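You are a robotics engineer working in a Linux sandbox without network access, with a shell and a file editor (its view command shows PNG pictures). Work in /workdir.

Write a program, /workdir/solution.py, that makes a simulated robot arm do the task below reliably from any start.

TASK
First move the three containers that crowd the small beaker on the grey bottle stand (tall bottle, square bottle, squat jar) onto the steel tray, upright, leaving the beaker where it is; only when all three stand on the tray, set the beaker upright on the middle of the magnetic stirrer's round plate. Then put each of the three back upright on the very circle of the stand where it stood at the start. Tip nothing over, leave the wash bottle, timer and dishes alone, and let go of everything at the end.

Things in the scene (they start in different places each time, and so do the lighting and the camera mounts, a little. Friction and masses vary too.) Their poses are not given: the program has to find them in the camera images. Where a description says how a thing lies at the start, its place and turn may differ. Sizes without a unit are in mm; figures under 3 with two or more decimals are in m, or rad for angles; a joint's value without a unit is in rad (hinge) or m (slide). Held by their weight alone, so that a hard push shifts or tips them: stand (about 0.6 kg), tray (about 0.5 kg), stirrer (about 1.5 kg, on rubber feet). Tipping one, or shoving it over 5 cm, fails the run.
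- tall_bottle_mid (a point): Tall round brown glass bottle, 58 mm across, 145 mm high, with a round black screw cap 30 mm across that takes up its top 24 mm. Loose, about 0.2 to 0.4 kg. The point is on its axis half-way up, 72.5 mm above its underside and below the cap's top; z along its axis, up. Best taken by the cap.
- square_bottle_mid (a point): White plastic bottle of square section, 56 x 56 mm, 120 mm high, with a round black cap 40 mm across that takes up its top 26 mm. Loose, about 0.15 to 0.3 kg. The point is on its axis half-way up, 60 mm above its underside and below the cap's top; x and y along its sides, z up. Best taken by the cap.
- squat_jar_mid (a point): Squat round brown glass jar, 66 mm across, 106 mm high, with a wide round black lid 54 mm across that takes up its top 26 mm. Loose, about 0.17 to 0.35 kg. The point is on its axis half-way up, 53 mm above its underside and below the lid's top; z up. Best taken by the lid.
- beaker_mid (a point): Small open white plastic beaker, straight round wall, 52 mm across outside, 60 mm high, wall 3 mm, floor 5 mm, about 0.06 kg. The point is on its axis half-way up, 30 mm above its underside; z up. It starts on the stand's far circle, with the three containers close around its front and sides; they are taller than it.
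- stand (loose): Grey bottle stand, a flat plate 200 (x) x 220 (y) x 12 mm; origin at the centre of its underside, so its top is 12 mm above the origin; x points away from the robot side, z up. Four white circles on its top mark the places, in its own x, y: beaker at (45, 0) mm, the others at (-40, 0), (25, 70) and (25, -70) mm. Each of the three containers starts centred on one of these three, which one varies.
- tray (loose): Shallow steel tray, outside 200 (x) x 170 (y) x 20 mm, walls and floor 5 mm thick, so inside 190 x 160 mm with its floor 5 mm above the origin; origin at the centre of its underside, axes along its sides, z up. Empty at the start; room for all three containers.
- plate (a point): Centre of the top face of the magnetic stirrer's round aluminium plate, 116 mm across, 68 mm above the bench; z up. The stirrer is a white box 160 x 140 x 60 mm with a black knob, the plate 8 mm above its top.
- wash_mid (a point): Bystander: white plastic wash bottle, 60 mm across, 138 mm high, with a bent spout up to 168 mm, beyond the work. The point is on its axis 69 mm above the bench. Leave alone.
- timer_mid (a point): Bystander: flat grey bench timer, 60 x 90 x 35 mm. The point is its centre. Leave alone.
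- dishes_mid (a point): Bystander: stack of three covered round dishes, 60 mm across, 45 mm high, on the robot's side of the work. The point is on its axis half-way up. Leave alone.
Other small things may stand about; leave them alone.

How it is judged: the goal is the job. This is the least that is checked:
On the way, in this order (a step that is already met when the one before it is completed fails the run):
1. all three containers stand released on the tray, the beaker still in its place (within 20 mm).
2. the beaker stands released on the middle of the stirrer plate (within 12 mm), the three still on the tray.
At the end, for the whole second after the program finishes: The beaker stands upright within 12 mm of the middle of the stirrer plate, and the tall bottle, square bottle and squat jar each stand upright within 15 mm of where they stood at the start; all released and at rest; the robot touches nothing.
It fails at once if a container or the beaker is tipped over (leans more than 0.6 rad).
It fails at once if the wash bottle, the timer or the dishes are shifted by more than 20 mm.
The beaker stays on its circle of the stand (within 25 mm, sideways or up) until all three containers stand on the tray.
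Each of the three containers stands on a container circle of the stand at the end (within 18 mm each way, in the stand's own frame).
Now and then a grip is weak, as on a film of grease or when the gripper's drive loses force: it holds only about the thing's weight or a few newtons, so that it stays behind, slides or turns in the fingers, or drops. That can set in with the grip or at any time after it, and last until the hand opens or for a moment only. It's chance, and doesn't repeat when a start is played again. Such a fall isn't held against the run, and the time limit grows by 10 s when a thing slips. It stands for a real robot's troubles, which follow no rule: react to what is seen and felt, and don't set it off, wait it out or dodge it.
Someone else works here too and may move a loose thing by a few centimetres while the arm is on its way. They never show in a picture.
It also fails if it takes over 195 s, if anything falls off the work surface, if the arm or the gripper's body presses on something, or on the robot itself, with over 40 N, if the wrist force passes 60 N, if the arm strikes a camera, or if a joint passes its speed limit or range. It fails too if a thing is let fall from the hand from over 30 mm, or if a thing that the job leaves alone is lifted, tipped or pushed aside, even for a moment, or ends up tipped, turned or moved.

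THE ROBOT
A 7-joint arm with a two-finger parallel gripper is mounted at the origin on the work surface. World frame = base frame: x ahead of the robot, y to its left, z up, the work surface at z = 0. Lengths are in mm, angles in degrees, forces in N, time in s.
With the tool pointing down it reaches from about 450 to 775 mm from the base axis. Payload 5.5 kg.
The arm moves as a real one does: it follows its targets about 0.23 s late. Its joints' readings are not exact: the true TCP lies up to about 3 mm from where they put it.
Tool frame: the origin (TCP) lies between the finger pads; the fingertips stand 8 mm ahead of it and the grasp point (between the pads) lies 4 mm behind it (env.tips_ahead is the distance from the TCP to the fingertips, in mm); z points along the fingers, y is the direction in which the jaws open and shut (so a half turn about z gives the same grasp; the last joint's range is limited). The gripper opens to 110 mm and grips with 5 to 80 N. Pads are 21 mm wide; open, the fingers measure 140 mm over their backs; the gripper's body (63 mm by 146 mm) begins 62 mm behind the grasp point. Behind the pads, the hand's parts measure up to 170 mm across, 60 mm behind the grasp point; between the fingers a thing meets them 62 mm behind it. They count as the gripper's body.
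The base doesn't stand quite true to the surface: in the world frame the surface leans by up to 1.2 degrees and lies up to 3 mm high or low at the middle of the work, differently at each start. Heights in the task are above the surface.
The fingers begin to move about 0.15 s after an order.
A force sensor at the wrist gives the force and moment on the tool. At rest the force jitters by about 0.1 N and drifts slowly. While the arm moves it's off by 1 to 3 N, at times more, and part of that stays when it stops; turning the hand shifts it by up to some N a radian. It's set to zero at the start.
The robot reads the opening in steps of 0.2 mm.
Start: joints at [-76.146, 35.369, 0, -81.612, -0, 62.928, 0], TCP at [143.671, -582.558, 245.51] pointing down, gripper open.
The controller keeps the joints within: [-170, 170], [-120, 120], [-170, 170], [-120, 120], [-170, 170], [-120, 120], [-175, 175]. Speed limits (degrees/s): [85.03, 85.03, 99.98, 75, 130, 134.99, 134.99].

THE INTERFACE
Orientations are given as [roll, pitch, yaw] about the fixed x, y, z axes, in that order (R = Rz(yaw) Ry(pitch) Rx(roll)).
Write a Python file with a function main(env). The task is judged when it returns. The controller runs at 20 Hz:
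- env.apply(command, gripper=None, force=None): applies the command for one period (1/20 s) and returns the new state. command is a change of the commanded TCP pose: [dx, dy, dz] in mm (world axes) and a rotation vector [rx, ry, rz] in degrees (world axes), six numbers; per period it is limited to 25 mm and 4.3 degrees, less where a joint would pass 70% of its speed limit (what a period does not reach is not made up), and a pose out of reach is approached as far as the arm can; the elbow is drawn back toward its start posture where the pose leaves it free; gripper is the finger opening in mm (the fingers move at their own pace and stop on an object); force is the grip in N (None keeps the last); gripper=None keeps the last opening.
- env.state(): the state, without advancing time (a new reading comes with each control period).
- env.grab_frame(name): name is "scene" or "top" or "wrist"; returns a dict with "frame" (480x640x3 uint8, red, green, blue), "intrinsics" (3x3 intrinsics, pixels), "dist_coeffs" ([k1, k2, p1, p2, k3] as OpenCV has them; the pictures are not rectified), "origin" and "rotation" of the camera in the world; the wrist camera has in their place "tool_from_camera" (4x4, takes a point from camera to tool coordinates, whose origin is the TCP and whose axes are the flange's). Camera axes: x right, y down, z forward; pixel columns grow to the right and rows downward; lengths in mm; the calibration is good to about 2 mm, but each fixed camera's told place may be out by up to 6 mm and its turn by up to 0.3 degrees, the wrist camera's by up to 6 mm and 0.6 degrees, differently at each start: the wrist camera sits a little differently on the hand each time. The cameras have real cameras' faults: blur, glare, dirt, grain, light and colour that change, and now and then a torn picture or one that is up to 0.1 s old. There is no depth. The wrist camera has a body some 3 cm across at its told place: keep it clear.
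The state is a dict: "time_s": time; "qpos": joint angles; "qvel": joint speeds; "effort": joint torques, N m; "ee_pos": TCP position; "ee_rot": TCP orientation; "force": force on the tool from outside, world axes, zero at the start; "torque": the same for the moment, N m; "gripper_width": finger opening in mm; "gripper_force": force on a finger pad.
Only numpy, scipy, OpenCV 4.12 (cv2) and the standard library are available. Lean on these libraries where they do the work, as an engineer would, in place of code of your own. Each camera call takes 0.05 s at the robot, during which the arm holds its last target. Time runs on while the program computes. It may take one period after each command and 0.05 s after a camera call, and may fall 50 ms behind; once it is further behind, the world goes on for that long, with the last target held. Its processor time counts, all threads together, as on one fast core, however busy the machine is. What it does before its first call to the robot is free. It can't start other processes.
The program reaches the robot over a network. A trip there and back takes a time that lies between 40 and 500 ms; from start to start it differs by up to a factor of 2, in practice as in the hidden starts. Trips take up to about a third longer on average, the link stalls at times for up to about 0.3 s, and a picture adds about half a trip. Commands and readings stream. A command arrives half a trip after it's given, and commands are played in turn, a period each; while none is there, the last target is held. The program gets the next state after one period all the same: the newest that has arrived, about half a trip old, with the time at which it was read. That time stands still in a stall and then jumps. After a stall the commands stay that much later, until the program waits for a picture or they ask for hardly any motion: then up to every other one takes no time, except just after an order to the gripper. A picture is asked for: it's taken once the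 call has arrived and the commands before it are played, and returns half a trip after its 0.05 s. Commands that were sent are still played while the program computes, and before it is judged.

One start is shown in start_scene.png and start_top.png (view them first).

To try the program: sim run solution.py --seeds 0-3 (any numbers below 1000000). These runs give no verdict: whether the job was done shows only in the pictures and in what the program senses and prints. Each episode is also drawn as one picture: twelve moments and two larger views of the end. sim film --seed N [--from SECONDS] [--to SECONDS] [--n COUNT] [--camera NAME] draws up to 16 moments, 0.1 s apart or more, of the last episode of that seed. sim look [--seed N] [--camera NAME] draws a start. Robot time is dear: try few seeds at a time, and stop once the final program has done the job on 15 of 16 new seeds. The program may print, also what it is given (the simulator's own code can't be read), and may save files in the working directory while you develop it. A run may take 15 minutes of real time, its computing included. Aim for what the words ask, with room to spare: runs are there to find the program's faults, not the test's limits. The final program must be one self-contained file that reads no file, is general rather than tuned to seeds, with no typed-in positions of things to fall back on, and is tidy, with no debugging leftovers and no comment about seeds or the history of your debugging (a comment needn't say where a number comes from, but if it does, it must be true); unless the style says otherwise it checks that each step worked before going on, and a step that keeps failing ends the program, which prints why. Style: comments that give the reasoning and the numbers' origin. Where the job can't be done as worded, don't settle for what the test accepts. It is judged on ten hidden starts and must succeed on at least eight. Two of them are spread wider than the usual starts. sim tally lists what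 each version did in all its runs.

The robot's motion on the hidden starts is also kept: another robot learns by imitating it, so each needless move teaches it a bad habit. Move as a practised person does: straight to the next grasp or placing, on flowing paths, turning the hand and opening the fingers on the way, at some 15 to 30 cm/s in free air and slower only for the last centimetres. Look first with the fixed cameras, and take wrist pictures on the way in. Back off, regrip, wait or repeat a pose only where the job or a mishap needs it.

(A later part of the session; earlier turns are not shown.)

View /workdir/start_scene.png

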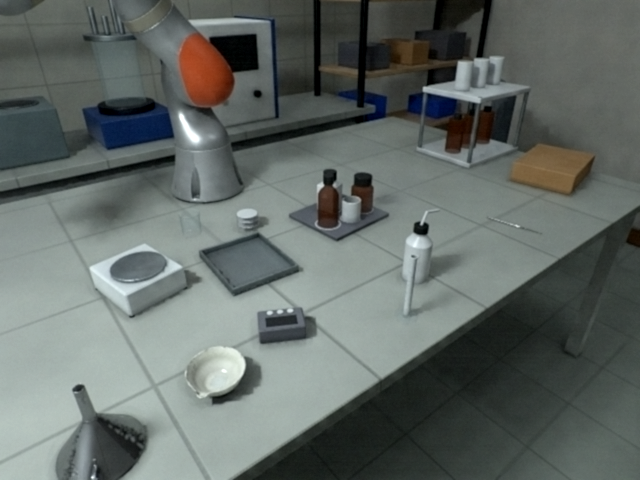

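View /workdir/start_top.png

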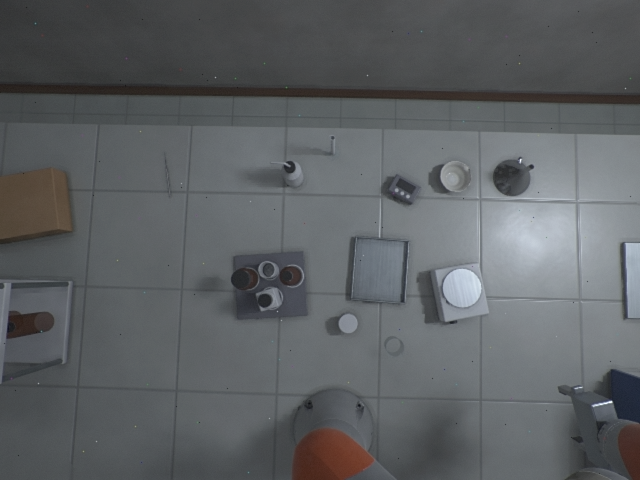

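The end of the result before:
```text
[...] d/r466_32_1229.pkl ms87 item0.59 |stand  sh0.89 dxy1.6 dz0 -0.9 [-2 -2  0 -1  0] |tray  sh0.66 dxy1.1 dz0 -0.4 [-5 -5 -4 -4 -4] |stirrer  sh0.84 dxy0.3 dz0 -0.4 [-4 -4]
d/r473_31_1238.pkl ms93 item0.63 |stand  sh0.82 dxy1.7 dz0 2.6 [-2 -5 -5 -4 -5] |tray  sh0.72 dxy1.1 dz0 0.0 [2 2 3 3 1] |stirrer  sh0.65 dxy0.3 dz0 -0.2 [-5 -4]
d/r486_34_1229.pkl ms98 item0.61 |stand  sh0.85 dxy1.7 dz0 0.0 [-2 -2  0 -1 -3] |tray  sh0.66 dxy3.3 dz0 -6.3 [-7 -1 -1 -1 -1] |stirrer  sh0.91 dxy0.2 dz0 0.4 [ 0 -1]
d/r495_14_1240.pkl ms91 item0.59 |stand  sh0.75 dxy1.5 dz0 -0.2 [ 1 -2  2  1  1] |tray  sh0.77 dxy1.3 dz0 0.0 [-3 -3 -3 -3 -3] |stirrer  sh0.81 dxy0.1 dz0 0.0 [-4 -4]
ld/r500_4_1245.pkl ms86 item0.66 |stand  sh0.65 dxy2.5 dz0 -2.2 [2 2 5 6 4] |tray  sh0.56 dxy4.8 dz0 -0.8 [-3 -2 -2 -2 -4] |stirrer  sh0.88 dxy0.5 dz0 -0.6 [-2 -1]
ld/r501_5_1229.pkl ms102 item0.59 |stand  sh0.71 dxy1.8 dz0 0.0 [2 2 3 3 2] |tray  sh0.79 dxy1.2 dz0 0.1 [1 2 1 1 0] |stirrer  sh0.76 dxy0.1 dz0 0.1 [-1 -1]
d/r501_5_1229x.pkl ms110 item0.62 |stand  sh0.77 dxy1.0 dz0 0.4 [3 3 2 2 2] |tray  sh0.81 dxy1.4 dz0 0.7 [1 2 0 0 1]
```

```bash
cd /workdir; cat solution.py rec.py inj.py > devi.py; sim run devi.py --seeds 6 | tee -a runs.log; awk 'length>100{print FILENAME": "FNR": "length}' solution.py; sed -n 1,420p solution.py
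```

```bash
cd /workdir; sed -n '420,$p' solution.py
```

```text
seed 6: ran (87.86 s, 3.72 s of it while the program computed)
  peaks (forces smoothed over 0.04 s; joint_speed as a share of its limit): {'wrist_N': 24.19, 'joint_speed': 0.44}
  printed:
    inject 1 2 7.35
    9.8 s: the tall bottle slipped from the hand
    inject 3 2 21.2417
    23.8 s: the square bottle slipped from the hand
    inject 6 ('hover',) 47.0333
    49.3 s: the beaker slipped from the hand
    inject 8 2 58.875
    61.0 s: the squat jar slipped from the hand
    Done.
    rec 501_5_1229
seed 6 drawn, picture: /workdir/pics/film_41_6.png
1 run
solution.py: 120: 104
solution.py: 237: 101
solution.py: 257: 102
solution.py: 440: 101
solution.py: 518: 101
solution.py: 576: 101
solution.py: 634: 101
solution.py: 892: 102
solution.py: 991: 102
solution.py: 1006: 101
"""Clear the bottle stand onto the tray, set the beaker on the stirrer, put the containers back.

The fixed cameras find everything roughly. Each grasp and each placing is then aimed with a wrist
picture taken on the way in, so it is measured from the hand itself and follows whatever has been
moved meanwhile. All seeing is done by matching the known outlines to the edges in the pictures:
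edges survive the changes of light and colour that thresholds do not.

Units: mm, s, N, and radians. A pose is (x, y, z, rotation vector); a hand pose is (x, y, z, yaw),
for the hand always points straight down. Sizes come from the task text unless a comment says not.
"""
import itertools
from collections import Counter, namedtuple

import cv2
import numpy as np
from scipy.optimize import least_squares
from scipy.spatial import ConvexHull
from scipy.spatial.transform import Rotation

# radius: of the circle round the footprint. held: diameter of the part that is gripped, which is
# the top `cap` mm. depth: of the TCP below the top; with the fingertips 8 mm further down, they
# stop 7 mm short of a cap's lower edge and so clear of the shoulder.
Kind = namedtuple("Kind", "radius height held cap depth colour")
KINDS = {
    "tall bottle": Kind(29, 145, 30, 24, 9, "brown"),
    "square bottle": Kind(40, 120, 40, 26, 11, "white"),
    "squat jar": Kind(33, 106, 54, 26, 11, "brown"),
    "beaker": Kind(26, 60, 52, 60, 15, "white"),
    "wash bottle": Kind(30, 138, 30, 18, 0, "white"),  # its cap's size is read off the pictures
}
CONTAINERS = ["tall bottle", "square bottle", "squat jar"]  # tallest first: none towers by the hand
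CIRCLES = np.array([[-40.0, 0], [25, 70], [25, -70]])
BEAKER_CIRCLE = np.array([45.0, 0])
FLOOR = {"stand": 12, "tray": 5, "stirrer": 68, "bench": 0}  # height of the face things stand on
TRAY_INSIDE = np.array([95.0, 80])  # half sizes
# Tray places, with +y pointing away from the stand. They leave 14 mm or more to walls and
# neighbours, or 8 mm where a corner of the square bottle happens to point at a wall.
TRAY_PLACES = {"tall bottle": (6, 37), "square bottle": (-47, -32), "squat jar": (47, -32)}

PERIOD = 0.05
REACH = (420, 775)  # from the base axis; the elbow meets its limit at 410 (see joint_angles)
TIME_LIMIT = 185  # give up in good order before the 195 s are over
TRIES = 5  # per thing and destination
TIPS = 8  # fingertips ahead of the TCP
FINGER = 15  # thickness: 140 mm over the backs at 110 mm opening
BODY = 64  # hand's body behind the TCP: 60 mm behind the grasp point, which is 4 mm behind it
GRIP = 12  # the pads were felt to slide at 2.3 times this: 7 times the heaviest weight, under 30 N
SPARE = 22  # opening beyond what is gripped: 11 mm at each pad, several times the aim's error
FREE_SPEED, UPRIGHT_SPEED = 280, 180  # across; straight up or down beside other things


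class Failure(Exception):
    """The job cannot go on."""


class Mishap(Exception):
    """One attempt went wrong; another may work."""


# ---------------------------------------------------------------------------------------- outlines
# An outline is an array with one row per edge point: its place (3), its tangent (3), and a
# flag that is 1 where it shows as a bright line, not as a step in colour. Loops run anticlockwise.

def rotation(pose):
    return cv2.Rodrigues(np.array(pose[3:], float))[0]


def to_world(pose, points):
    return np.asarray(points, float) @ rotation(pose).T + pose[:3]


def to_local(pose, points):
    return (np.asarray(points, float) - pose[:3]) @ rotation(pose)


def flat_pose(x, y, z=0.0, yaw=0.0):
    return np.array([x, y, z, 0, 0, yaw], float)


def ring(radius, z, n=40, centre=(0, 0)):
    angle = np.arange(n) * 2 * np.pi / n
    c, s = np.cos(angle), np.sin(angle)
    return np.c_[centre[0] + radius * c, centre[1] + radius * s, np.full(n, z),
                 -s, c, np.zeros((n, 2))]


def line(a, b, n):
    a, b = np.asarray(a, float), np.asarray(b, float)
    points = np.linspace(a, b, n + 2)[1:-1]  # the ends are corners, where edges blur
    return np.c_[points, np.tile((b - a) / np.linalg.norm(b - a), (n, 1)), np.zeros(n)]


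def rectangle(size_x, size_y, z, n=30, centre_x=0):
    corners = [(centre_x + i * size_x / 2, j * size_y / 2, z)
               for i, j in ((1, -1), (1, 1), (-1, 1), (-1, -1))]
    return np.vstack([line(corners[k - 1], corners[k], n) for k in range(4)])


def bright(outline):
    return np.c_[outline[:, :6], np.ones(len(outline))]


def facing(loop, eye):
    """Where the eye sees the upright wall below a loop from outside."""
    outward = np.c_[loop[:, 4], -loop[:, 3]]
    return np.sum((eye[:2] - loop[:, :2]) * outward, axis=1) > 0


def silhouette(loop, height, eye):
    """A prism's outline follows its top, but its foot where the wall is in sight."""
    out = loop.copy()
    out[facing(loop, eye), 2] -= height
    return out


def support_outline(name, eye):
    """Outline of the stand, tray or stirrer as seen from `eye`, both in the thing's own frame."""
    if name == "stand":
        # The white circles' radii were measured in wrist pictures.
        marks = [ring(34.5, 12, 60, centre) for centre in CIRCLES] + [ring(27.7, 12, 40, BEAKER_CIRCLE)]
        return np.vstack([silhouette(rectangle(200, 220, 12), 12, eye), bright(np.vstack(marks))])
    if name == "tray":
        # The crest of the rounded rim gleams, but not on every side; hence its flanks as well.
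        return np.vstack([bright(rectangle(195, 165, 19.5, 36)), rectangle(191, 161, 18.5, 18),
                          silhouette(rectangle(200, 170, 18, 18), 18, eye)])
    # The stirrer's origin is under its plate. The box's rounded top was measured in wrist pictures.
    return np.vstack([ring(58, 68, 96), rectangle(156, 140, 57, 24, centre_x=-10)])


def item_outline(name, eye):
    """Outline of an upright item about its foot. The top, where it is gripped, counts most."""
    kind = KINDS[name]
    lower = ring(kind.held / 2, kind.height - kind.cap, 20)
    parts = [ring(kind.held / 2, kind.height), lower[facing(lower, eye)]]
    if name == "beaker":
        parts.append(bright(ring(24.5, 60, 20)))  # the middle of its 3 mm rim
    if name != "square bottle":
        side = np.array([-eye[1], eye[0], 0]) / np.linalg.norm(eye[:2]) * kind.radius
        parts += [line(s * side + [0, 0, 5], s * side + [0, 0, 0.65 * kind.height], 6)
                  for s in (1, -1)]
    return np.vstack(parts)


def pad_outline(opening):
    """The black pads' edges that the wrist camera sees, in the tool frame. The pads are 21 mm
    wide; their length (26 mm) and thickness (3 mm) were measured in wrist pictures."""
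    parts = []
    for s in (1, -1):
        inner, outer = s * opening / 2, s * (opening / 2 + 3)
        corners = [(-10.5, outer, TIPS - 26), (-10.5, outer, TIPS), (-10.5, inner, TIPS),
                   (10.5, inner, TIPS), (10.5, inner, TIPS - 26)]
        parts += [line(a, b, n) for a, b, n in zip(corners, corners[1:], (8, 3, 16, 16))]
    return np.vstack(parts)


def grid(reach, step):
    """Level shifts that fill a disc."""
    line_ = step * np.arange(-int(reach / step), int(reach / step) + 1)
    x, y = (a.ravel() for a in np.meshgrid(line_, line_))
    return np.c_[x, y, 0 * x][np.hypot(x, y) <= reach]


# ---------------------------------------------------------------------------------------- pictures

def sample(image, pixels):
    """Interpolate an image at pixels of shape (..., n, 2); zero outside it."""
    pixels = np.asarray(pixels, np.float32)
    values = cv2.remap(image, pixels.reshape(-1, *pixels.shape[-2:]), None, cv2.INTER_LINEAR)
    return values.reshape(pixels.shape[:-1] + image.shape[2:])


def edge_fields(log_image):
    """Edge directions as (cos, sin) of twice their angle, near 1 long on an edge, 0 in grain.

    The broad field suits a coarse search. The crisp one keeps only what stands out from the
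    gradient around it, which tells a thing's own edge from the softer edge of its shadow.
    """
    gx = cv2.Sobel(log_image, cv2.CV_32F, 1, 0, scale=1 / 8)
    gy = cv2.Sobel(log_image, cv2.CV_32F, 0, 1, scale=1 / 8)
    mean = np.full((1, 3), 1 / 3, np.float32)
    xx, yy, xy = (cv2.transform(a * b, mean) for a, b in ((gx, gx), (gy, gy), (gx, gy)))
    energy = xx + yy + np.float32(1e-9)
    # Most of a picture is plain bench, so the median energy measures the grain.
    floor = max(0.018 ** 2, 5 * float(np.median(energy[::8, ::8])))
    ridge = np.sqrt(energy)
    ridge = np.maximum(ridge - cv2.GaussianBlur(ridge, (0, 0), 1.6), 0)
    broad, crisp = 1 / (energy + floor), ridge / (ridge + floor ** 0.5) / energy
    return [cv2.GaussianBlur(cv2.merge([(xx - yy) * scale, 2 * xy * scale]), (0, 0), blur)
            for scale, blur in ((broad, 0.9), (crisp, 0.6))]


def line_field(log_image):
    """Like the edge fields, for bright lines some 5 px wide such as the tray's gleaming rim."""
    blur = 1.7
    grey = cv2.GaussianBlur(cv2.transform(log_image, np.full((1, 3), 1 / 3)), (0, 0), blur)
    xx, yy, xy = (cv2.Sobel(grey, cv2.CV_32F, *n, scale=1 / 4) for n in ((2, 0), (0, 2), (1, 1)))
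    gx, gy = (cv2.Sobel(grey, cv2.CV_32F, *n, scale=1 / 8) for n in ((1, 0), (0, 1)))
    uneven = cv2.magnitude(xx - yy, 2 * xy) + np.float32(1e-9)
    # The sharpest downward bend, less the slope, which a mere edge has and a crest has not.
    crest = np.maximum((uneven - xx - yy) * (blur ** 2 / 2) - 0.6 * blur * cv2.magnitude(gx, gy), 0)
    scale = crest / (crest + 0.03) / uneven
    return cv2.GaussianBlur(cv2.merge([(yy - xx) * scale, -2 * xy * scale]), (0, 0), 0.8)


def wanted(outline, normals):
    """What the merged edge and line fields should read where an outline has these normals."""
    x, y = normals.T
    doubled, is_line = np.c_[x * x - y * y, 2 * x * y], outline[:, 6:]
    return np.c_[doubled * (1 - is_line), doubled * is_line].astype(np.float32)


class View:
    """One rectified picture and the place it was taken from."""

    def __init__(self, shot, axes, origin):
        self.K, self.axes, self.origin = shot["intrinsics"], axes, np.asarray(origin, float)
        rectified = cv2.undistort(shot["frame"], self.K, shot["dist_coeffs"])
        smooth = cv2.GaussianBlur(rectified.astype(np.float32), (0, 0), 0.7)
        # The logarithm of the ratio to the bench's colour takes out exposure and tint;
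        # the offset keeps the grain in black parts from being blown up.
        bench = np.median(smooth[::8, ::8], axis=(0, 1)) + 1
        self.log = cv2.log(cv2.transform(smooth, np.c_[np.diag(1 / bench), [0.15] * 3] / 1.15))
        broad, crisp = edge_fields(self.log)
        lines = line_field(self.log)
        self.broad = cv2.merge([broad, cv2.GaussianBlur(lines, (0, 0), 1.5)])
        self.crisp = cv2.merge([crisp, lines])
        self.clear = np.zeros(smooth.shape[:2], np.uint8)  # 1 where the scene can be seen
        self.clear[8:-8, 8:-8] = 1

    def project(self, points):
        c = (points - self.origin) @ self.axes
        return c[..., :2] / np.maximum(c[..., 2:], 1) * self.K.diagonal()[:2] + self.K[:2, 2]

    def edges(self, outline, pose):
        """World places of an outline's points and their normals in the picture."""
        points = to_world(pose, outline[:, :3])
        along = self.project(to_world(pose, outline[:, :3] + outline[:, 3:6])) - self.project(points)
        along /= np.linalg.norm(along, axis=1, keepdims=True) + 1e-9
        return points, np.c_[-along[:, 1], along[:, 0]]

    def without(self, solids):
        """The mask `clear` less what convex solids (sets of world points) cover."""
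        mask = self.clear.copy()
        for points in solids:
            hull = cv2.convexHull(np.clip(self.project(points), -4e3, 4e3).astype(np.int32))
            cv2.fillConvexPoly(mask, hull, 0)
            cv2.polylines(mask, [hull], True, 0, 7)
        return mask

    def agreement(self, outline, pose, shifts, crisp=False):
        """For each shift of the pose, how much of the outline lies along edges."""
        points, normals = self.edges(outline, pose)
        # Single precision and separate coordinates: this is where the time goes.
        seen = ((points - self.origin) @ self.axes @ self.K.T).astype(np.float32)
        moved = (shifts @ self.axes @ self.K.T).astype(np.float32)
        u, v, depth = (seen[:, k] + moved[:, k, None] for k in range(3))
        found = cv2.remap(self.crisp if crisp else self.broad, u / depth, v / depth, cv2.INTER_LINEAR)
        return found.reshape(len(shifts), -1) @ wanted(outline, normals).ravel() / len(points)

    def search(self, outline, pose, reach, step, turns=(0,), lifts=(0,), crisp=False):
        """Best (score, pose) on a grid round a pose."""
        shifts = grid(reach, step)
        found = []
        for turn, lift in itertools.product(turns, lifts):
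            start = pose + flat_pose(0, 0, lift, turn)
            scores = self.agreement(outline, start, shifts, crisp)
            found.append((scores.max(), start + flat_pose(*shifts[scores.argmax()])))
        return max(found, key=lambda f: f[0])

    def fit(self, outline, pose, prior, spread, windows=(2.5, 1.5)):
        """Draw a pose onto the nearest edges, looked for within each of `windows` pixels in turn.

        `prior` and `spread` say what is known beforehand; a spread of 0 holds that part fixed.
        Returns the pose and the share of the outline that ended within a pixel of an edge.
        """
        spread = np.asarray(spread, float)
        free = spread > 0
        pose = pose.copy()
        for window in windows:
            points, normals = self.edges(outline, pose)
            pixels = self.project(points)
            steps = np.arange(-window, window + 0.1, 0.25)
            across = sample(self.crisp, pixels[:, None] + steps[:, None] * normals[:, None])
            strength = np.maximum(np.sum(across * wanted(outline, normals)[:, None], axis=2), 0)
            # The middle of the strongest ridge, the nearer one being preferred.
            peak = steps[np.argmax(strength * np.exp(-0.5 * (steps / window) ** 2), axis=1)]
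            ridge = strength * (np.abs(steps - peak[:, None]) <= 1)
            offsets = ridge @ steps / (ridge.sum(axis=1) + 1e-9)
            targets = pixels + offsets[:, None] * normals
            weight = np.minimum(ridge.max(axis=1) / 0.4, 1)

            def errors(values):
                pose[free] = values
                return np.sum((self.project(to_world(pose, outline[:, :3])) - targets) * normals, 1)

            def residuals(values, scale=0.4 * window):
                # The arctangent caps the pull of points that caught the wrong edge.
                return np.r_[weight * scale * np.arctan(errors(values) / scale),
                             (values - prior[free]) / spread[free]]

            left = errors(least_squares(residuals, pose[free], x_scale=spread[free], method="lm",
                                        ftol=1e-3).x)
        return pose, float(np.mean((np.abs(left) < 1) & (weight > 0.4)))

    def fit_height(self, outline, pose, prior, known):
        """Fit all six parts of a pose; `known` if `prior`'s height and lean were measured."""
        # Unmeasured, the bench may be 14 mm off at the ends of the work and lean by 0.02.
        rise, lean = (5, 0.002) if known else (10, 0.008)
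        # Height shows only in size, so search along the line of sight; near ties go to the prior.
        ray = self.origin - to_world(pose, outline[:, :3].mean(axis=0))
        found = []
        for lift in np.arange(-14, 15, 2):
            lifted = pose + flat_pose(*lift * ray / ray[2])
            score, lifted = self.search(outline, lifted, 8, 1, crisp=True)
            found.append((score - 0.02 * (lift / rise) ** 2, lifted))
        _, pose = max(found, key=lambda f: f[0])
        return self.fit(outline, pose, prior, [50, 50, rise, lean, lean, 0.5])[0]

    def in_sight(self, outline, pose, solids=()):
        """The part of an outline that neither the hand nor the solids hide."""
        pixels = self.project(to_world(pose, outline[:, :3]))
        return outline[sample(self.without(solids), pixels) > 0]

    def item_scores(self, name, pose, shifts):
        """How much the picture looks like the item standing at each shift of `pose`."""
        kind = KINDS[name]
        eye = to_local(pose, self.origin)
        score = self.agreement(item_outline(name, eye), pose, shifts)

        def colours(points):
            log = sample(self.log, self.project(to_world(pose, points) + shifts[:, None]))
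            brown = np.clip((log[..., 0] - log[..., 1:].mean(axis=-1)) / 0.25, 0, 1)
            return log.mean(axis=-1), brown

        if name == "beaker":
            light, _ = colours(ring(24.5, 60, n=16)[:, :3])
            return score + 0.4 * np.clip(1 + light / 0.6, 0, 1).mean(axis=1)
        light, brown = colours(ring(0.35 * kind.held, kind.height, n=12)[:, :3])
        score += 0.4 * (np.clip(-light / 0.6, 0, 1) - brown).mean(axis=1)
        shoulder = ring(25, 0.65 * kind.height, n=16)
        light, brown = colours(shoulder[facing(shoulder, eye) | (np.hypot(*eye[:2]) < 50), :3])
        if kind.colour == "brown":
            return score + 0.3 * brown.mean(axis=1)
        return score + 0.3 * (np.clip(1 + light / 0.6, 0, 1) - brown).mean(axis=1)

    def candidates(self, outline, yaws, count):
        """The best (score, pose) matches of a flat outline anywhere the arm can work."""
        step = 3.0  # about one pixel of the top camera
        x, y = np.meshgrid(np.arange(200, 1000, step), np.arange(-780, 780, step), indexing="ij")
        plan = np.stack([x, y, np.full_like(x, outline[:, 2].mean())], axis=-1)
        field, _ = edge_fields(sample(self.log, self.project(plan)))
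        half = int(np.linalg.norm(outline[:, :2], axis=1).max() / step) + 2
        maps = []
        for yaw in yaws:
            pose = flat_pose(0, 0, 0, yaw)
            i, j = (np.round(to_world(pose, outline[:, :3])[:, :2] / step).astype(int) + half).T
            template = np.zeros((2 * half + 1, 2 * half + 1, 2), np.float32)
            # Rows run along x and columns along y, so a tangent (x, y) has the normal (x, -y).
            normals = to_world(pose, outline[:, 3:6])[:, :2] * [1, -1]
            template[i, j] = wanted(outline, normals)[:, :2] / len(outline)
            maps.append(cv2.matchTemplate(field, template, cv2.TM_CCORR))
        score, which = np.max(maps, axis=0), np.argmax(maps, axis=0)
        found = []
        for _ in range(count):
            i, j = np.unravel_index(score.argmax(), score.shape)
            middle = plan[i + half, j + half]
            found.append((score[i, j], flat_pose(middle[0], middle[1], 0, yaws[which[i, j]])))
            cv2.circle(score, (int(j), int(i)), 15, -1.0, -1)
        return found


def from_rpy(degrees):
    return Rotation.from_euler("xyz", degrees, degrees=True).as_matrix()


def fixed_view(shot):
    return View(shot, from_rpy(shot["rotation"]), shot["origin"])


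def calibrate_wrist(shot, opening):
    """True (axes, origin) of the wrist camera in the tool frame, or None if the picture is bad.

    The pads are always in the picture at a known place. Fitting them takes out the mount's error
    of up to 6 mm and 0.6 degrees right where it matters, between the fingers.
    """
    told = shot["tool_from_camera"]
    view = View(shot, told[:3, :3], np.zeros(3))
    outline = pad_outline(opening)
    outline[:, :3] -= told[:3, 3]
    _, pose = view.search(outline, np.zeros(6), 9, 0.5, lifts=np.arange(-7, 8), crisp=True)
    pose, share = view.fit(outline, pose, np.zeros(6), [4] * 3 + [0.005] * 3)
    if share < 0.6:
        return None
    return rotation(pose).T @ told[:3, :3], told[:3, 3] + to_local(pose, np.zeros(3))


# ------------------------------------------------------------------------------------------- world

class World:
    """What is known of the scene. Items are kept in the frame of the support they stand on,
    so they follow it when it is moved or measured anew."""

    def __init__(self):
        self.supports = {}  # name: pose
        self.heights = {}  # support: its heights as measured by the wrist camera
        self.items = {}  # name: (support, xy); a held item is not listed
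        self.homes = {}  # container: xy on the stand to which it goes back
        self.wash = None  # xy of the wash bottle

    # -- from the fixed cameras

    def survey(self, top, scene):
        """Find everything roughly; False if the pictures do not show it."""
        yaws = np.radians(np.arange(-36, 37, 4))
        templates = {
            "stand": np.vstack([rectangle(200, 220, 12)]
                               + [ring(35, 12, 16, c) for c in CIRCLES]),
            "tray": rectangle(200, 170, 20),
            "stirrer": support_outline("stirrer", None),
        }
```

```text
        }
        options = []
        for name, outline in templates.items():
            # At the scene camera's slant, the bench's lean and the mounts' errors add up to as
            # much as 40 mm, so each camera looks for itself round what the other proposes.
            pairs = [(found, scene.search(outline[::2], found[1], 45, 3))
                     for found in top.candidates(outline, yaws, 5)]
            if name != "stand":  # bright things can drown in the glare from above
                pairs += [(top.search(outline[::2], found[1], 45, 3), found)
                          for found in scene.candidates(outline, yaws, 3)]
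            options.append([])
            for (above, top_pose), (aside, scene_pose) in pairs:
                score = above + aside
                if name == "stand":  # its outline is partly hidden, but its load gives it away
                    foot = self.foot(name, (0, 0), top_pose)
                    score += np.mean([top.item_scores(item, foot, grid(110, 4)).max()
                                      for item in ("squat jar", "beaker")]) - 0.5
                options[-1].append((score, top_pose if above > 0.35 else scene_pose, scene_pose))
        # The outlines are much alike, but no two things can share a place.
        apart = [c for c in itertools.product(*options)
                 if all(np.hypot(*(a[1] - b[1])[:2]) > 150 for a, b in itertools.combinations(c, 2))]
        best = max(apart, key=lambda c: sum(option[0] for option in c), default=None)
        if best is None or min(option[0] for option in best) < 0.85:
            return False

        def sharpen(view, outline, pose):
            """The broad match takes a shadow's edge as gladly as the thing's own."""
            return view.search(outline, pose, 24, 1.5, np.radians(np.arange(-3, 4)), crisp=True)[1]

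        self.supports = {name: sharpen(top, outline, option[1])
                         for (name, outline), option in zip(templates.items(), best)}
        self.items["beaker"] = ("stand", BEAKER_CIRCLE)
        self.identify([(top, self.supports["stand"]),
                       (scene, sharpen(scene, templates["stand"], best[0][2]))])
        self.find_wash_bottle(top, scene)
        return True

    def identify(self, views):
        """Tell which container stands at which circle, from (view, stand pose) pairs."""
        shifts = grid(45, 2.5)  # wide: a container does not always start centred on its circle
        best = {}
        for name, (k, circle) in itertools.product(CONTAINERS, enumerate(CIRCLES)):
            scores = sum(view.item_scores(name, self.foot("stand", circle, pose),
                                          shifts @ rotation(pose).T) for view, pose in views)
            places = circle + shifts[:, :2]
            # The shade inside the beaker can pass for a cap.
            scores[np.linalg.norm(places - BEAKER_CIRCLE, axis=1) < 45] = -1
            best[name, k] = scores.max(), places[scores.argmax()]
        order = max(itertools.permutations(range(3)),
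                    key=lambda ks: sum(best[pair][0] for pair in zip(CONTAINERS, ks)))
        for name, k in zip(CONTAINERS, order):
            self.items[name] = ("stand", best[name, k][1])

    def find_wash_bottle(self, top, scene):
        """It is the one bystander that is tall and near enough to be in the hand's way."""
        near, far = grid(6, 2), grid(30, 3)
        found = [(top.item_scores("wash bottle", pose, near).max()
                  + scene.item_scores("wash bottle", pose, far).max(), pose[:2])
                 for _, pose in top.candidates(ring(15, 138, n=24), [0], 15)
                 if np.linalg.norm(pose[:2] - self.supports["stand"][:2]) > 130]
        self.wash = max(found, key=lambda f: f[0], default=(0, None))[1]

    # -- from the wrist camera

    def see_support(self, view, name):
        """Measure a support anew, following a move of up to 66 mm; False if it is not seen."""
        prior = self.supports[name].copy()
        heights = self.heights.setdefault(name, [])
        if not heights:
            prior[2] = self.bench_height(prior[:2])
        level = [50, 50, 0, 0, 0, 0.5]  # spreads that leave only the place and the turn free

        def refine(pose):
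            outline = support_outline(name, to_local(pose, view.origin))
            visible = view.in_sight(outline, pose)
            if len(visible) < 0.15 * len(outline):
                return 0, pose, None
            _, pose = view.search(visible, pose, 14, 1.3, np.radians(np.arange(-2, 3)), crisp=True)
            pose, _ = view.fit(visible, pose, pose, level)
            height = None
            if len(heights) < 5:
                # A partial view gives a poor height now and then; the median of five does not.
                pose = view.fit_height(visible, pose, prior, known=bool(heights))
                height, pose[2] = pose[2], np.median(heights + [pose[2]])
                _, pose = view.search(visible, pose, 8, 1, crisp=True)
                pose, _ = view.fit(visible, pose, pose, level)
            return view.agreement(outline, pose, np.zeros((1, 3)), crisp=True)[0], pose, height

        # Try both that it has stayed and that it lies where a coarse search puts it.
        outline = support_outline(name, to_local(prior, view.origin))
        _, rough = view.search(outline[::3], prior, 66, 3, np.radians(np.arange(-15, 16, 2.5)))
        found = [refine(prior)]
        if np.hypot(*(rough - found[0][1])[:2]) > 4 or abs(rough[5] - found[0][1][5]) > 0.04:
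            found.append(refine(rough))
        score, pose, height = max(found, key=lambda f: f[0])
        solids = [self.solid(item, pose if on == name else None)
                  for item, (on, _) in self.items.items()]
        visible = view.in_sight(support_outline(name, to_local(pose, view.origin)), pose, solids)
        if score <= 0 or len(visible) < 25 or view.fit(visible, pose, pose, level, (1.5,))[1] < 0.45:
            return False
        if height is not None:
            heights.append(height)
        self.supports[name] = pose
        return True

    def see_item(self, view, name, reach, least=0.4):
        """Measure an item anew near its last place; False unless the share `least` of its
        outline is found there."""
        support, xy = self.items[name]
        foot = self.foot(support, xy)
        shifts = grid(reach, 2) @ rotation(foot).T
        scores = view.item_scores(name, foot, shifts)
        foot[:3] += shifts[scores.argmax()]
        outline = item_outline(name, to_local(foot, view.origin))
        _, foot = view.search(outline, foot, 6, 0.5, crisp=True)
        foot, share = view.fit(outline, foot, foot, [20, 20, 0, 0, 0, 0])
        if scores.max() < 0.7 or share < least:
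            return False
        self.items[name] = (support, to_local(self.supports[support], foot[:3])[:2])
        return True

    def find_fallen(self, view, name, near):
        """Look for an item that left the hand near a place, on whatever lies below."""
        self.supports["bench"] = flat_pose(*near, self.bench_height(near))
        taken = [self.foot(*place)[:2] for item, place in self.items.items() if item != name]
        taken += [] if self.wash is None else [self.wash]
        found = []
        for support in self.supports:
            foot = self.foot(support, to_local(self.supports[support], [*near, 0])[:2])
            shifts = grid(130, 2.5) @ rotation(foot).T
            free = self.under(foot[:3] + shifts) == support
            for other in taken:  # their caps look much the same
                free &= np.hypot(*(foot[:2] + shifts[:, :2] - other).T) > 50
            shifts = shifts[free]
            if len(shifts):
                scores = view.item_scores(name, foot, shifts)
                place = to_local(self.supports[support], foot[:3] + shifts[scores.argmax()])
                found.append((scores.max(), support, place[:2]))
        self.items[name] = max(found, key=lambda f: f[0])[1:]
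        return self.see_item(view, name, 6, least=0.5)

    # -- geometry

    def bench_height(self, xy):
        """Best guess from the heights measured so far: a plane that lies within 3 mm of zero at
        the middle of the work and leans by up to 1.2 degrees (the spreads of the priors)."""
        middle = np.mean([self.supports[n][:2] for n in ("stand", "tray", "stirrer")], axis=0)
        poses = [self.supports[n] for n, heights in self.heights.items() if heights]
        rows = [[1, *(p[:2] - middle)] for p in poses] + list(np.diag([1 / 2, 1 / 0.01, 1 / 0.01]))
        plane = np.linalg.lstsq(rows, [p[2] for p in poses] + [0, 0, 0], rcond=None)[0]
        return plane @ [1, *(xy - middle)]

    def under(self, points):
        """Name of the support below each world point."""
        names = np.full(len(points), "bench", object)
        for name, half in (("stand", (100, 110)), ("tray", (100, 85)), ("stirrer", (78, 70))):
            names[np.all(np.abs(to_local(self.supports[name], points)[:, :2]) < half, axis=1)] = name
        return names

    def foot(self, support, xy, pose=None):
        """Pose of the foot of an item standing at `xy` on a support."""
        pose = self.supports[support] if pose is None else pose
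        return np.r_[to_world(pose, [*xy, FLOOR[support]]), pose[3:]]

    def grasp_point(self, name, support, xy):
        kind = KINDS[name]
        return to_world(self.foot(support, xy), [0, 0, kind.height - kind.depth])

    def solid(self, name, support_pose=None):
        return to_world(self.foot(*self.items[name], support_pose), item_solid(name))

    def obstacles(self, skip=None, items=None):
        """Upright cylinders (x, y, radius, top) round the things the hand must keep off."""
        found = []
        for name, place in (items or self.items).items():
            if name != skip:
                kind, (x, y, z) = KINDS[name], self.foot(*place)[:3]
                found += [(x, y, kind.radius, z + kind.height - (name != "beaker") * kind.cap),
                          (x, y, kind.held / 2, z + kind.height)]
        for x, y in itertools.product((-48, 32), (-35, 35)):  # four cover the stirrer's box
            found.append((*to_world(self.supports["stirrer"], [x, y, 0])[:2], 54,
                          self.supports["stirrer"][2] + 68))
        if self.wash is not None:
            # The spout reaches some 60 mm out in the pictures, and may point any way.
            found.append((*self.wash, 65, self.bench_height(self.wash) + 168))
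        return np.array(found)

    def planned_place(self, name):
        tray = self.supports["tray"]
        away = -np.sign(to_local(tray, self.supports["stand"][:3])[1]) or 1
        return np.array(TRAY_PLACES[name]) * [1, away]

    def tray_place(self, name):
        """The container's planned place, or the nearest with room if that one is crowded."""
        planned = self.planned_place(name)
        places = planned + grid(130, 2)[:, :2]
        gaps = [np.min(TRAY_INSIDE - np.abs(places), axis=1) + 6]  # a wall is the lesser danger
        gaps += [np.linalg.norm(places - xy, axis=1) - KINDS[other].radius
                 for other, (support, xy) in self.items.items()
                 if support == "tray" and other != name]
        room = np.minimum(np.min(gaps, axis=0) - KINDS[name].radius, 14)
        out = np.hypot(*to_world(self.supports["tray"], np.c_[places, 0 * room])[:, :2].T)
        room -= np.abs(out - np.clip(out, *REACH))
        return places[np.argmax(room - 0.02 * np.linalg.norm(places - planned, axis=1))]

    def note_home(self, name):
        """Fix where a container goes back to: on its circle (18 mm each way) and where it stood
        (15 mm). These are one spot unless it started off-centre; then it takes the spot that
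        meets both with the most to spare, and the circle's middle if no spot meets both."""
        start = self.items[name][1]
        circle = min(CIRCLES, key=lambda c: np.linalg.norm(c - start))
        places = start + grid(20, 0.25)[:, :2]
        spare = np.minimum(15 - np.linalg.norm(places - start, axis=1),
                           18 - np.abs(places - circle).max(axis=1))
        self.homes[name] = places[spare.argmax()] if spare.max() > -2 else circle  # 2: sight's error
        if np.linalg.norm(start - circle) > 8:
            print(f"The {name} starts {np.linalg.norm(start - circle):.0f} mm off its circle and "
                  f"goes back {np.linalg.norm(self.homes[name] - circle):.0f} mm off it.")

    def is_placed(self, name, support):
        """Whether an item was last seen where it belongs on that support, with room to spare."""
        where, xy = self.items[name]
        if where != support:
            return False
        if support == "tray":
            return bool(np.all(np.abs(xy) < TRAY_INSIDE - min(KINDS[name].radius, 33)))
        return np.linalg.norm(xy - self.goal(name, support)) < 7

    def goal(self, name, support):
        if support == "tray":
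            return self.tray_place(name)
        return self.homes[name] if support == "stand" else np.zeros(2)


def item_solid(name):
    """Points round an item, about its foot."""
    kind = KINDS[name]
    levels = ((kind.radius, 0), (kind.radius, kind.height - kind.cap), (kind.held / 2, kind.height))
    return np.vstack([ring(radius, z, n=12)[:, :3] for radius, z in levels])


# ------------------------------------------------------------------------------------------ motion

def joint_angles(path):
    """Joints 1, 2, 4, 6 and 7 along a path of hand poses. The links are those of a KUKA iiwa 14
    (shoulder 360 high, arms 420 and 400); with 275.5 from wrist to TCP they give the start pose."""
    bearing = np.arctan2(path[:, 1], path[:, 0])
    out, up = np.hypot(path[:, 0], path[:, 1]), path[:, 2] + 275.5 - 360
    elbow = np.arccos(np.clip((out ** 2 + up ** 2 - 420 ** 2 - 400 ** 2) / (2 * 420 * 400), -1, 1))
    shoulder = np.arctan2(out, up) - np.arctan2(400 * np.sin(elbow), 420 + 400 * np.cos(elbow))
    return np.c_[bearing, shoulder, -elbow, np.pi - shoulder - elbow, np.pi + bearing - path[:, 3]]


def timed(start, legs):
    """Hand poses, one per period, along straight legs (pose, speed), with corners rounded."""
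    # The controller clips at 70 % of the joints' speed limits; stay under that.
    limits = 0.6 * np.radians([85, 85, 75, 135, 135])
    poses, times = [start[None]], [[0.0]]
    for end, speed in legs:
        leg = np.linspace(poses[-1][-1], end, 9)
        steps = np.maximum(np.linalg.norm(np.diff(leg[:, :3], axis=0), axis=1) / speed,
                           np.max(np.abs(np.diff(joint_angles(leg), axis=0)) / limits, axis=1))
        poses.append(leg[1:])
        times.append(times[-1][-1] + np.cumsum(steps + 1e-6))
    poses, times = np.vstack(poses), np.concatenate(times)
    # A sliding mean over half a second eases the start, the stop and each corner.
    kernel = np.hanning(11)[1:-1]
    ticks = PERIOD * np.arange(2 - len(kernel), np.ceil(times[-1] / PERIOD) + len(kernel))
< truncated lines 269-334 >
...one, opening=None):
        change = np.zeros(4) if pose is None else pose - self.pose
        self.pose = self.pose + change
        self.state = self.env.apply([*change[:3], 0, 0, np.degrees(change[3])], gripper=opening,
                                    force=None if opening is None else GRIP)

    def follow(self, legs, stop=lambda: False, opening=None):
        """Move along the legs; False if `stop` cut the move short. The fingers go to `opening`
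        half way, when they are clear of what they held and not yet at the next thing."""
        path = timed(self.pose, legs)
        for k, pose in enumerate(path):
            change = pose - self.pose
            self.step(pose, opening if k == len(path) // 2 else None)
            if stop():
                for share in (0.6, 0.25):  # brake without a jolt
                    self.step(self.pose + share * change)
                return False
        return True

    def wait(self, done, seconds):
        """Hold still until `done`; False if that takes longer than `seconds`."""
        for _ in range(round(seconds / PERIOD)):
            if done():
                return True
            self.step()
        return done()

    def look(self, held=None):
        """A wrist picture, with the hand and what it holds masked out."""
        self.step()
        for _ in range(2):  # the arm trails its commands, and motion blurs the picture
            shot = self.env.grab_frame("wrist")
            self.state = self.env.state()
            behind = self.state["ee_pos"] - self.pose[:3]
            if np.hypot(*behind[:2]) < 2 and abs(behind[2]) < 4:
                break
        else:  # it is at rest by now, so the controller must have cut a command short
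            self.pose[:3], behind = self.state["ee_pos"], np.zeros(3)
        # The picture is older than the state; trials put the arm 0.9 times as far behind again.
        tool, tcp = from_rpy(self.state["ee_rot"]), self.state["ee_pos"] + 0.9 * behind
        view = View(shot, tool @ self.mount[0], tcp + tool @ self.mount[1])
        solids = [np.array(list(itertools.product(
            (-12, 12), (s * self.width / 2, s * (self.width / 2 + FINGER)), (TIPS, -BODY))))
            @ tool.T + tcp for s in (1, -1)]
        if held:
            solids.append(item_solid(held) + tcp - [0, 0, KINDS[held].height - KINDS[held].depth])
        view.clear = view.without(solids)
        view.clear[390:] = 0  # the hand's body shows in the rows below
        view.broad, view.crisp = (cv2.copyTo(f, view.clear) for f in (view.broad, view.crisp))
        return view


# --------------------------------------------------------------------------------------------- job

class Job:
    def __init__(self, env):
        self.env, self.arm, self.world = env, Arm(env), World()
        self.tries = Counter()
        self.yaws = {}  # item: the hand's yaw when it was last gripped

    def run(self):
        self.prepare()
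        self.move_all(CONTAINERS, "tray")
        self.move_all(["beaker"], "stirrer")
        # Last in, first out: no container then has to be lifted over another on the tray.
        while self.move_all(CONTAINERS[::-1], "stand"):
            self.withdraw()

    def prepare(self):
        for _ in range(TRIES):
            self.arm.mount = calibrate_wrist(self.env.grab_frame("wrist"), self.arm.width)
            if self.arm.mount:
                break
        else:
            raise Failure("the wrist camera does not show the finger pads")
        for _ in range(TRIES):
            if self.world.survey(*(fixed_view(self.env.grab_frame(n)) for n in ("top", "scene"))):
                return
        raise Failure("the fixed cameras do not show the stand, the tray and the stirrer")

    def move_all(self, names, support):
        """Bring the items to the support, going on until all were last seen in their places.
        Returns whether there was anything to do."""
        worked = False
        while todo := [name for name in names if not self.world.is_placed(name, support)]:
            name, worked = todo[0], True
            self.tries[name, support] += 1
            if self.tries[name, support] > TRIES or self.arm.state["time_s"] > TIME_LIMIT:
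                raise Failure(f"out of tries or time bringing the {name} to the {support}")
            try:
                self.pick(name, support)
                self.place(name, support)
            except Mishap as mishap:
                print(f"{self.arm.state['time_s']:.1f} s: {mishap}")
        return worked

    def travel(self, end, held=None, opening=None, stop=lambda: False):
        arm, world = self.arm, self.world
        if np.hypot(*end[:2]) > REACH[1] + 25:
            raise Failure("the place to go to is out of reach")
        parts = [(max(arm.width, opening or 0) / 2 + FINGER + 2, TIPS), (95, -BODY)]
        if held:
            parts.append((KINDS[held].radius, KINDS[held].height - KINDS[held].depth))
        # Of the small things not looked for, the dishes (45 mm) are the highest within the work.
        floor = max(world.bench_height(p[:2]) for p in (arm.pose, end)) + 45 + 22
        # Sink in slowly at the end, so that the sideways motion has died down for the picture.
        legs = route(arm.pose, end + [0, 0, 14, 0], parts, world.obstacles(), floor) + [(end, 55)]
        return arm.follow(legs, stop, opening)

    def choose_yaw(self, name, destination, opening):
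        """The least turn of the hand that leaves it room both at the grasp and at the placing.

        The load is then never turned, and the way back is made at the yaw of the way out: the
        square bottle fits back in as it stood, and what is left of the camera's error cancels.
        """
        world = self.world
        grasps = [(world.grasp_point(name, *place), opening, world.obstacles(skip=name))
                  for place in (world.items[name], (destination, world.goal(name, destination)))]
        if destination == "tray":
            # The jar comes last and has the least room, so turn for it now, once and for all.
            jar, full = CONTAINERS[-1], {n: ("tray", world.planned_place(n)) for n in CONTAINERS}
            grasps.append((world.grasp_point(jar, *full[jar]), KINDS[jar].held + SPARE,
                           world.obstacles(jar, full)))
        turns = np.arange(-180, 181, 3)
        yaws = self.yaws.get(name, self.arm.pose[3]) + np.radians(turns)
        cost = np.abs(turns) / 10  # 10 degrees of turn are worth 1 mm of the 12 mm of room wanted
        for point, width, obstacles in grasps:
            last_joint = np.degrees(np.abs(np.pi + np.arctan2(point[1], point[0]) - yaws))
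            cost += np.maximum(12 - hand_clearance(point, yaws, width, obstacles), 0)
            cost += np.maximum(last_joint - 115, 0) / 5 + 1e3 * (last_joint > 160)  # it ends at 175
        return yaws[cost.argmin()]

    def inspect(self, support, names=(), held=None):
        """Measure a support and what stands on it; False unless it and all of `names` are seen."""
        world = self.world
        for _ in range(3):  # a picture may be torn
            view = self.arm.look(held)
            if support != "bench" and not world.see_support(view, support):
                continue
            for item in [i for i, (on, _) in world.items.items() if on == support and i not in names]:
                world.see_item(view, item, 20, least=0.65)  # only where it is in full sight
            if all([world.see_item(view, name, 50) for name in names]):
                return True
        return False

    def pick(self, name, destination):
        arm, world, kind = self.arm, self.world, KINDS[name]
        opening = kind.held + SPARE
        # Look from 45 mm over the top, or 65 mm while the height there is but a guess.
        above = kind.depth + TIPS + (45 if world.heights else 65)
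        hover = world.grasp_point(name, *world.items[name]) + [0, 0, above]
        self.travel(np.r_[hover, self.choose_yaw(name, destination, opening)], opening=opening)
        if not self.inspect(world.items[name][0], [name]):
            self.recover(name, hover[:2])
            raise Mishap(f"the {name} was not where it had been seen")
        if name in CONTAINERS and name not in world.homes:
            world.note_home(name)
        grasp = np.r_[world.grasp_point(name, *world.items[name]),
                      self.choose_yaw(name, destination, opening)]
        # Come into line while still above everything near, then go straight down.
        lined_up = grasp + [0, 0, kind.depth + TIPS + 25, 0]
        if np.hypot(*(grasp - arm.pose)[:2]) > 20 or abs(grasp[3] - arm.pose[3]) > 0.2:
            lined_up[2] = arm.pose[2]
        rest = arm.force
        if not arm.follow([(lined_up, UPRIGHT_SPEED), (grasp + [0, 0, 20, 0], 150), (grasp, 80)],
                          stop=lambda: arm.force - rest > 10):
            raise Mishap(f"the hand met something on the way down to the {name}")
        self.grip(name, opening)
        self.yaws[name] = grasp[3]

    def grip(self, name, opening):
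        arm, size = self.arm, KINDS[name].held
        for _ in range(2):  # the fingers are quicker than the arm, which is still sinking
            arm.step()
        arm.step(opening=0)

        def firm():
            return abs(arm.width - size) < 3 and arm.state["gripper_force"] > GRIP / 2

        arm.wait(lambda: firm() or arm.width < size - 5, 1.5)
        if not firm():
            felt = f"{arm.width:.0f} mm and {arm.state['gripper_force']:.0f} N"
            self.release(opening)
            raise Mishap(f"the grip on the {name} came to {felt}")

    def place(self, name, support):
        arm, world, kind = self.arm, self.world, KINDS[name]
        del world.items[name]
        lost_at = []

        def lost():
            if arm.width < kind.held - 5 and not lost_at:
                lost_at.append(arm.state["ee_pos"][:2])
            return bool(lost_at)

        for _ in range(TRIES):
            # Look as late as can be, for things may be moved while the arm is on its way: with
            # the foot 32 mm up, it clears the tray's rim (15) on a bench 11 mm higher than thought.
            hover = world.grasp_point(name, support, world.goal(name, support)) + [0, 0, 32]
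            arrived = self.travel(np.r_[hover, arm.pose[3]], held=name, stop=lost)
            seen = arrived and self.inspect(support, held=name)
            if arrived and not seen and not lost():  # from higher up the load hides less
                arm.follow([(arm.pose + [0, 0, 80, 0], UPRIGHT_SPEED)], stop=lost)
                seen = self.inspect(support, held=name)
            if lost():
                break
            if not seen:
                raise Failure(f"the {support} is not to be seen")
            goal = world.goal(name, support)
            landed = self.set_down(name, support, goal, lost)
            if lost():
                break
            # On the tray there is more than 8 mm of room all round; the other places have 12 or 15.
            xy = to_local(world.supports[support], arm.state["ee_pos"])[:2]
            if landed and np.linalg.norm(xy - goal) < (8 if support == "tray" else 5):
                self.release(kind.held + 16)
                world.items[name] = (support, xy)
                return
            print(f"{arm.state['time_s']:.1f} s: the {name} did not come down where it should")
        else:
            raise Failure(f"the {name} cannot be set down on the {support}")
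        self.recover(name, lost_at[0])
        raise Mishap(f"the {name} slipped from the hand")

    def set_down(self, name, support, xy, lost):
        """Lower the held item until it is felt to stand, and see whether the support stayed put."""
        arm, world = self.arm, self.world
        down = np.r_[world.grasp_point(name, support, xy), arm.pose[3]]
        rest = arm.force
        # Come into line above the tray's rim. The feeling comes too late to stop the move,
        # so aim just 1.5 mm into the surface; the pads give way by that much.
        over = np.clip(arm.pose[2] - down[2], 22, 26)
        arm.follow([(down + [0, 0, over, 0], 100), (down + [0, 0, 8, 0], 90),
                    (down - [0, 0, 1.5, 0], 40)], stop=lambda: arm.force - rest > 8 or lost())
        arm.wait(lambda: False, 0.1)
        self.inspect(support, held=name)

        def landed():
            return arm.force - rest > 2.5  # above the sensor's drift, below a weight and its friction

        # Not there yet: creep on at 8 mm/s, slowly enough for the link's delay.
        while not landed() and not lost() and arm.pose[2] > down[2] - 18:
            arm.step(arm.pose - [0, 0, 0.4, 0])
        return landed()

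    def release(self, opening):
        arm = self.arm
        enough = min(max(arm.width + 5, opening - 10), opening - 1)
        arm.step(opening=opening)
        if not arm.wait(lambda: arm.width > enough, 3):
            raise Failure("the fingers do not open")

    def withdraw(self):
        """Draw the hand up to where the camera has all three containers in sight, and check them."""
        world, yaw = self.world, self.arm.pose[3]
        middle = np.mean([world.foot("stand", xy)[:3] for xy in world.homes.values()], axis=0)
        # The camera sits on the hand's -x side, and the fingers hide what lies on the other.
        over = middle + [40 * np.cos(yaw), 40 * np.sin(yaw), KINDS["tall bottle"].height + 110]
        over[:2] *= np.clip(np.hypot(*over[:2]), *REACH) / np.hypot(*over[:2])
        self.travel(np.r_[over, yaw])
        if not self.inspect("stand", CONTAINERS):
            raise Failure("not all three containers are to be seen standing on the stand")

    def recover(self, name, near):
        """Find an item that slipped or is missing, from higher above the place it was last at."""
        arm, world = self.arm, self.world
        # High enough to clear even the tall bottle on the stirrer.
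        above = np.r_[near, max(arm.pose[2], world.bench_height(near) + 68 + 145 + 30), arm.pose[3]]
        arm.follow([(np.r_[arm.pose[:2], above[2:]], UPRIGHT_SPEED), (above, FREE_SPEED),
                    (above - [0, 0, 10, 0], 55)], opening=KINDS[name].held + SPARE)
        for _ in range(3):
            view = arm.look()
            if not world.homes:  # nothing moved yet: the fixed cameras mixed the containers up
                if world.see_support(view, "stand"):
                    world.identify([(view, world.supports["stand"])])
                    return
            elif world.find_fallen(view, name, near):
                return
        raise Failure(f"the {name} is not to be seen standing anywhere near")


def main(env):
    cv2.setNumThreads(1)  # all threads' time counts, so more of them only add overhead
    try:
        Job(env).run()
        print("Done.")
    except Failure as failure:
        print(f"Stopped: {failure}.")
```

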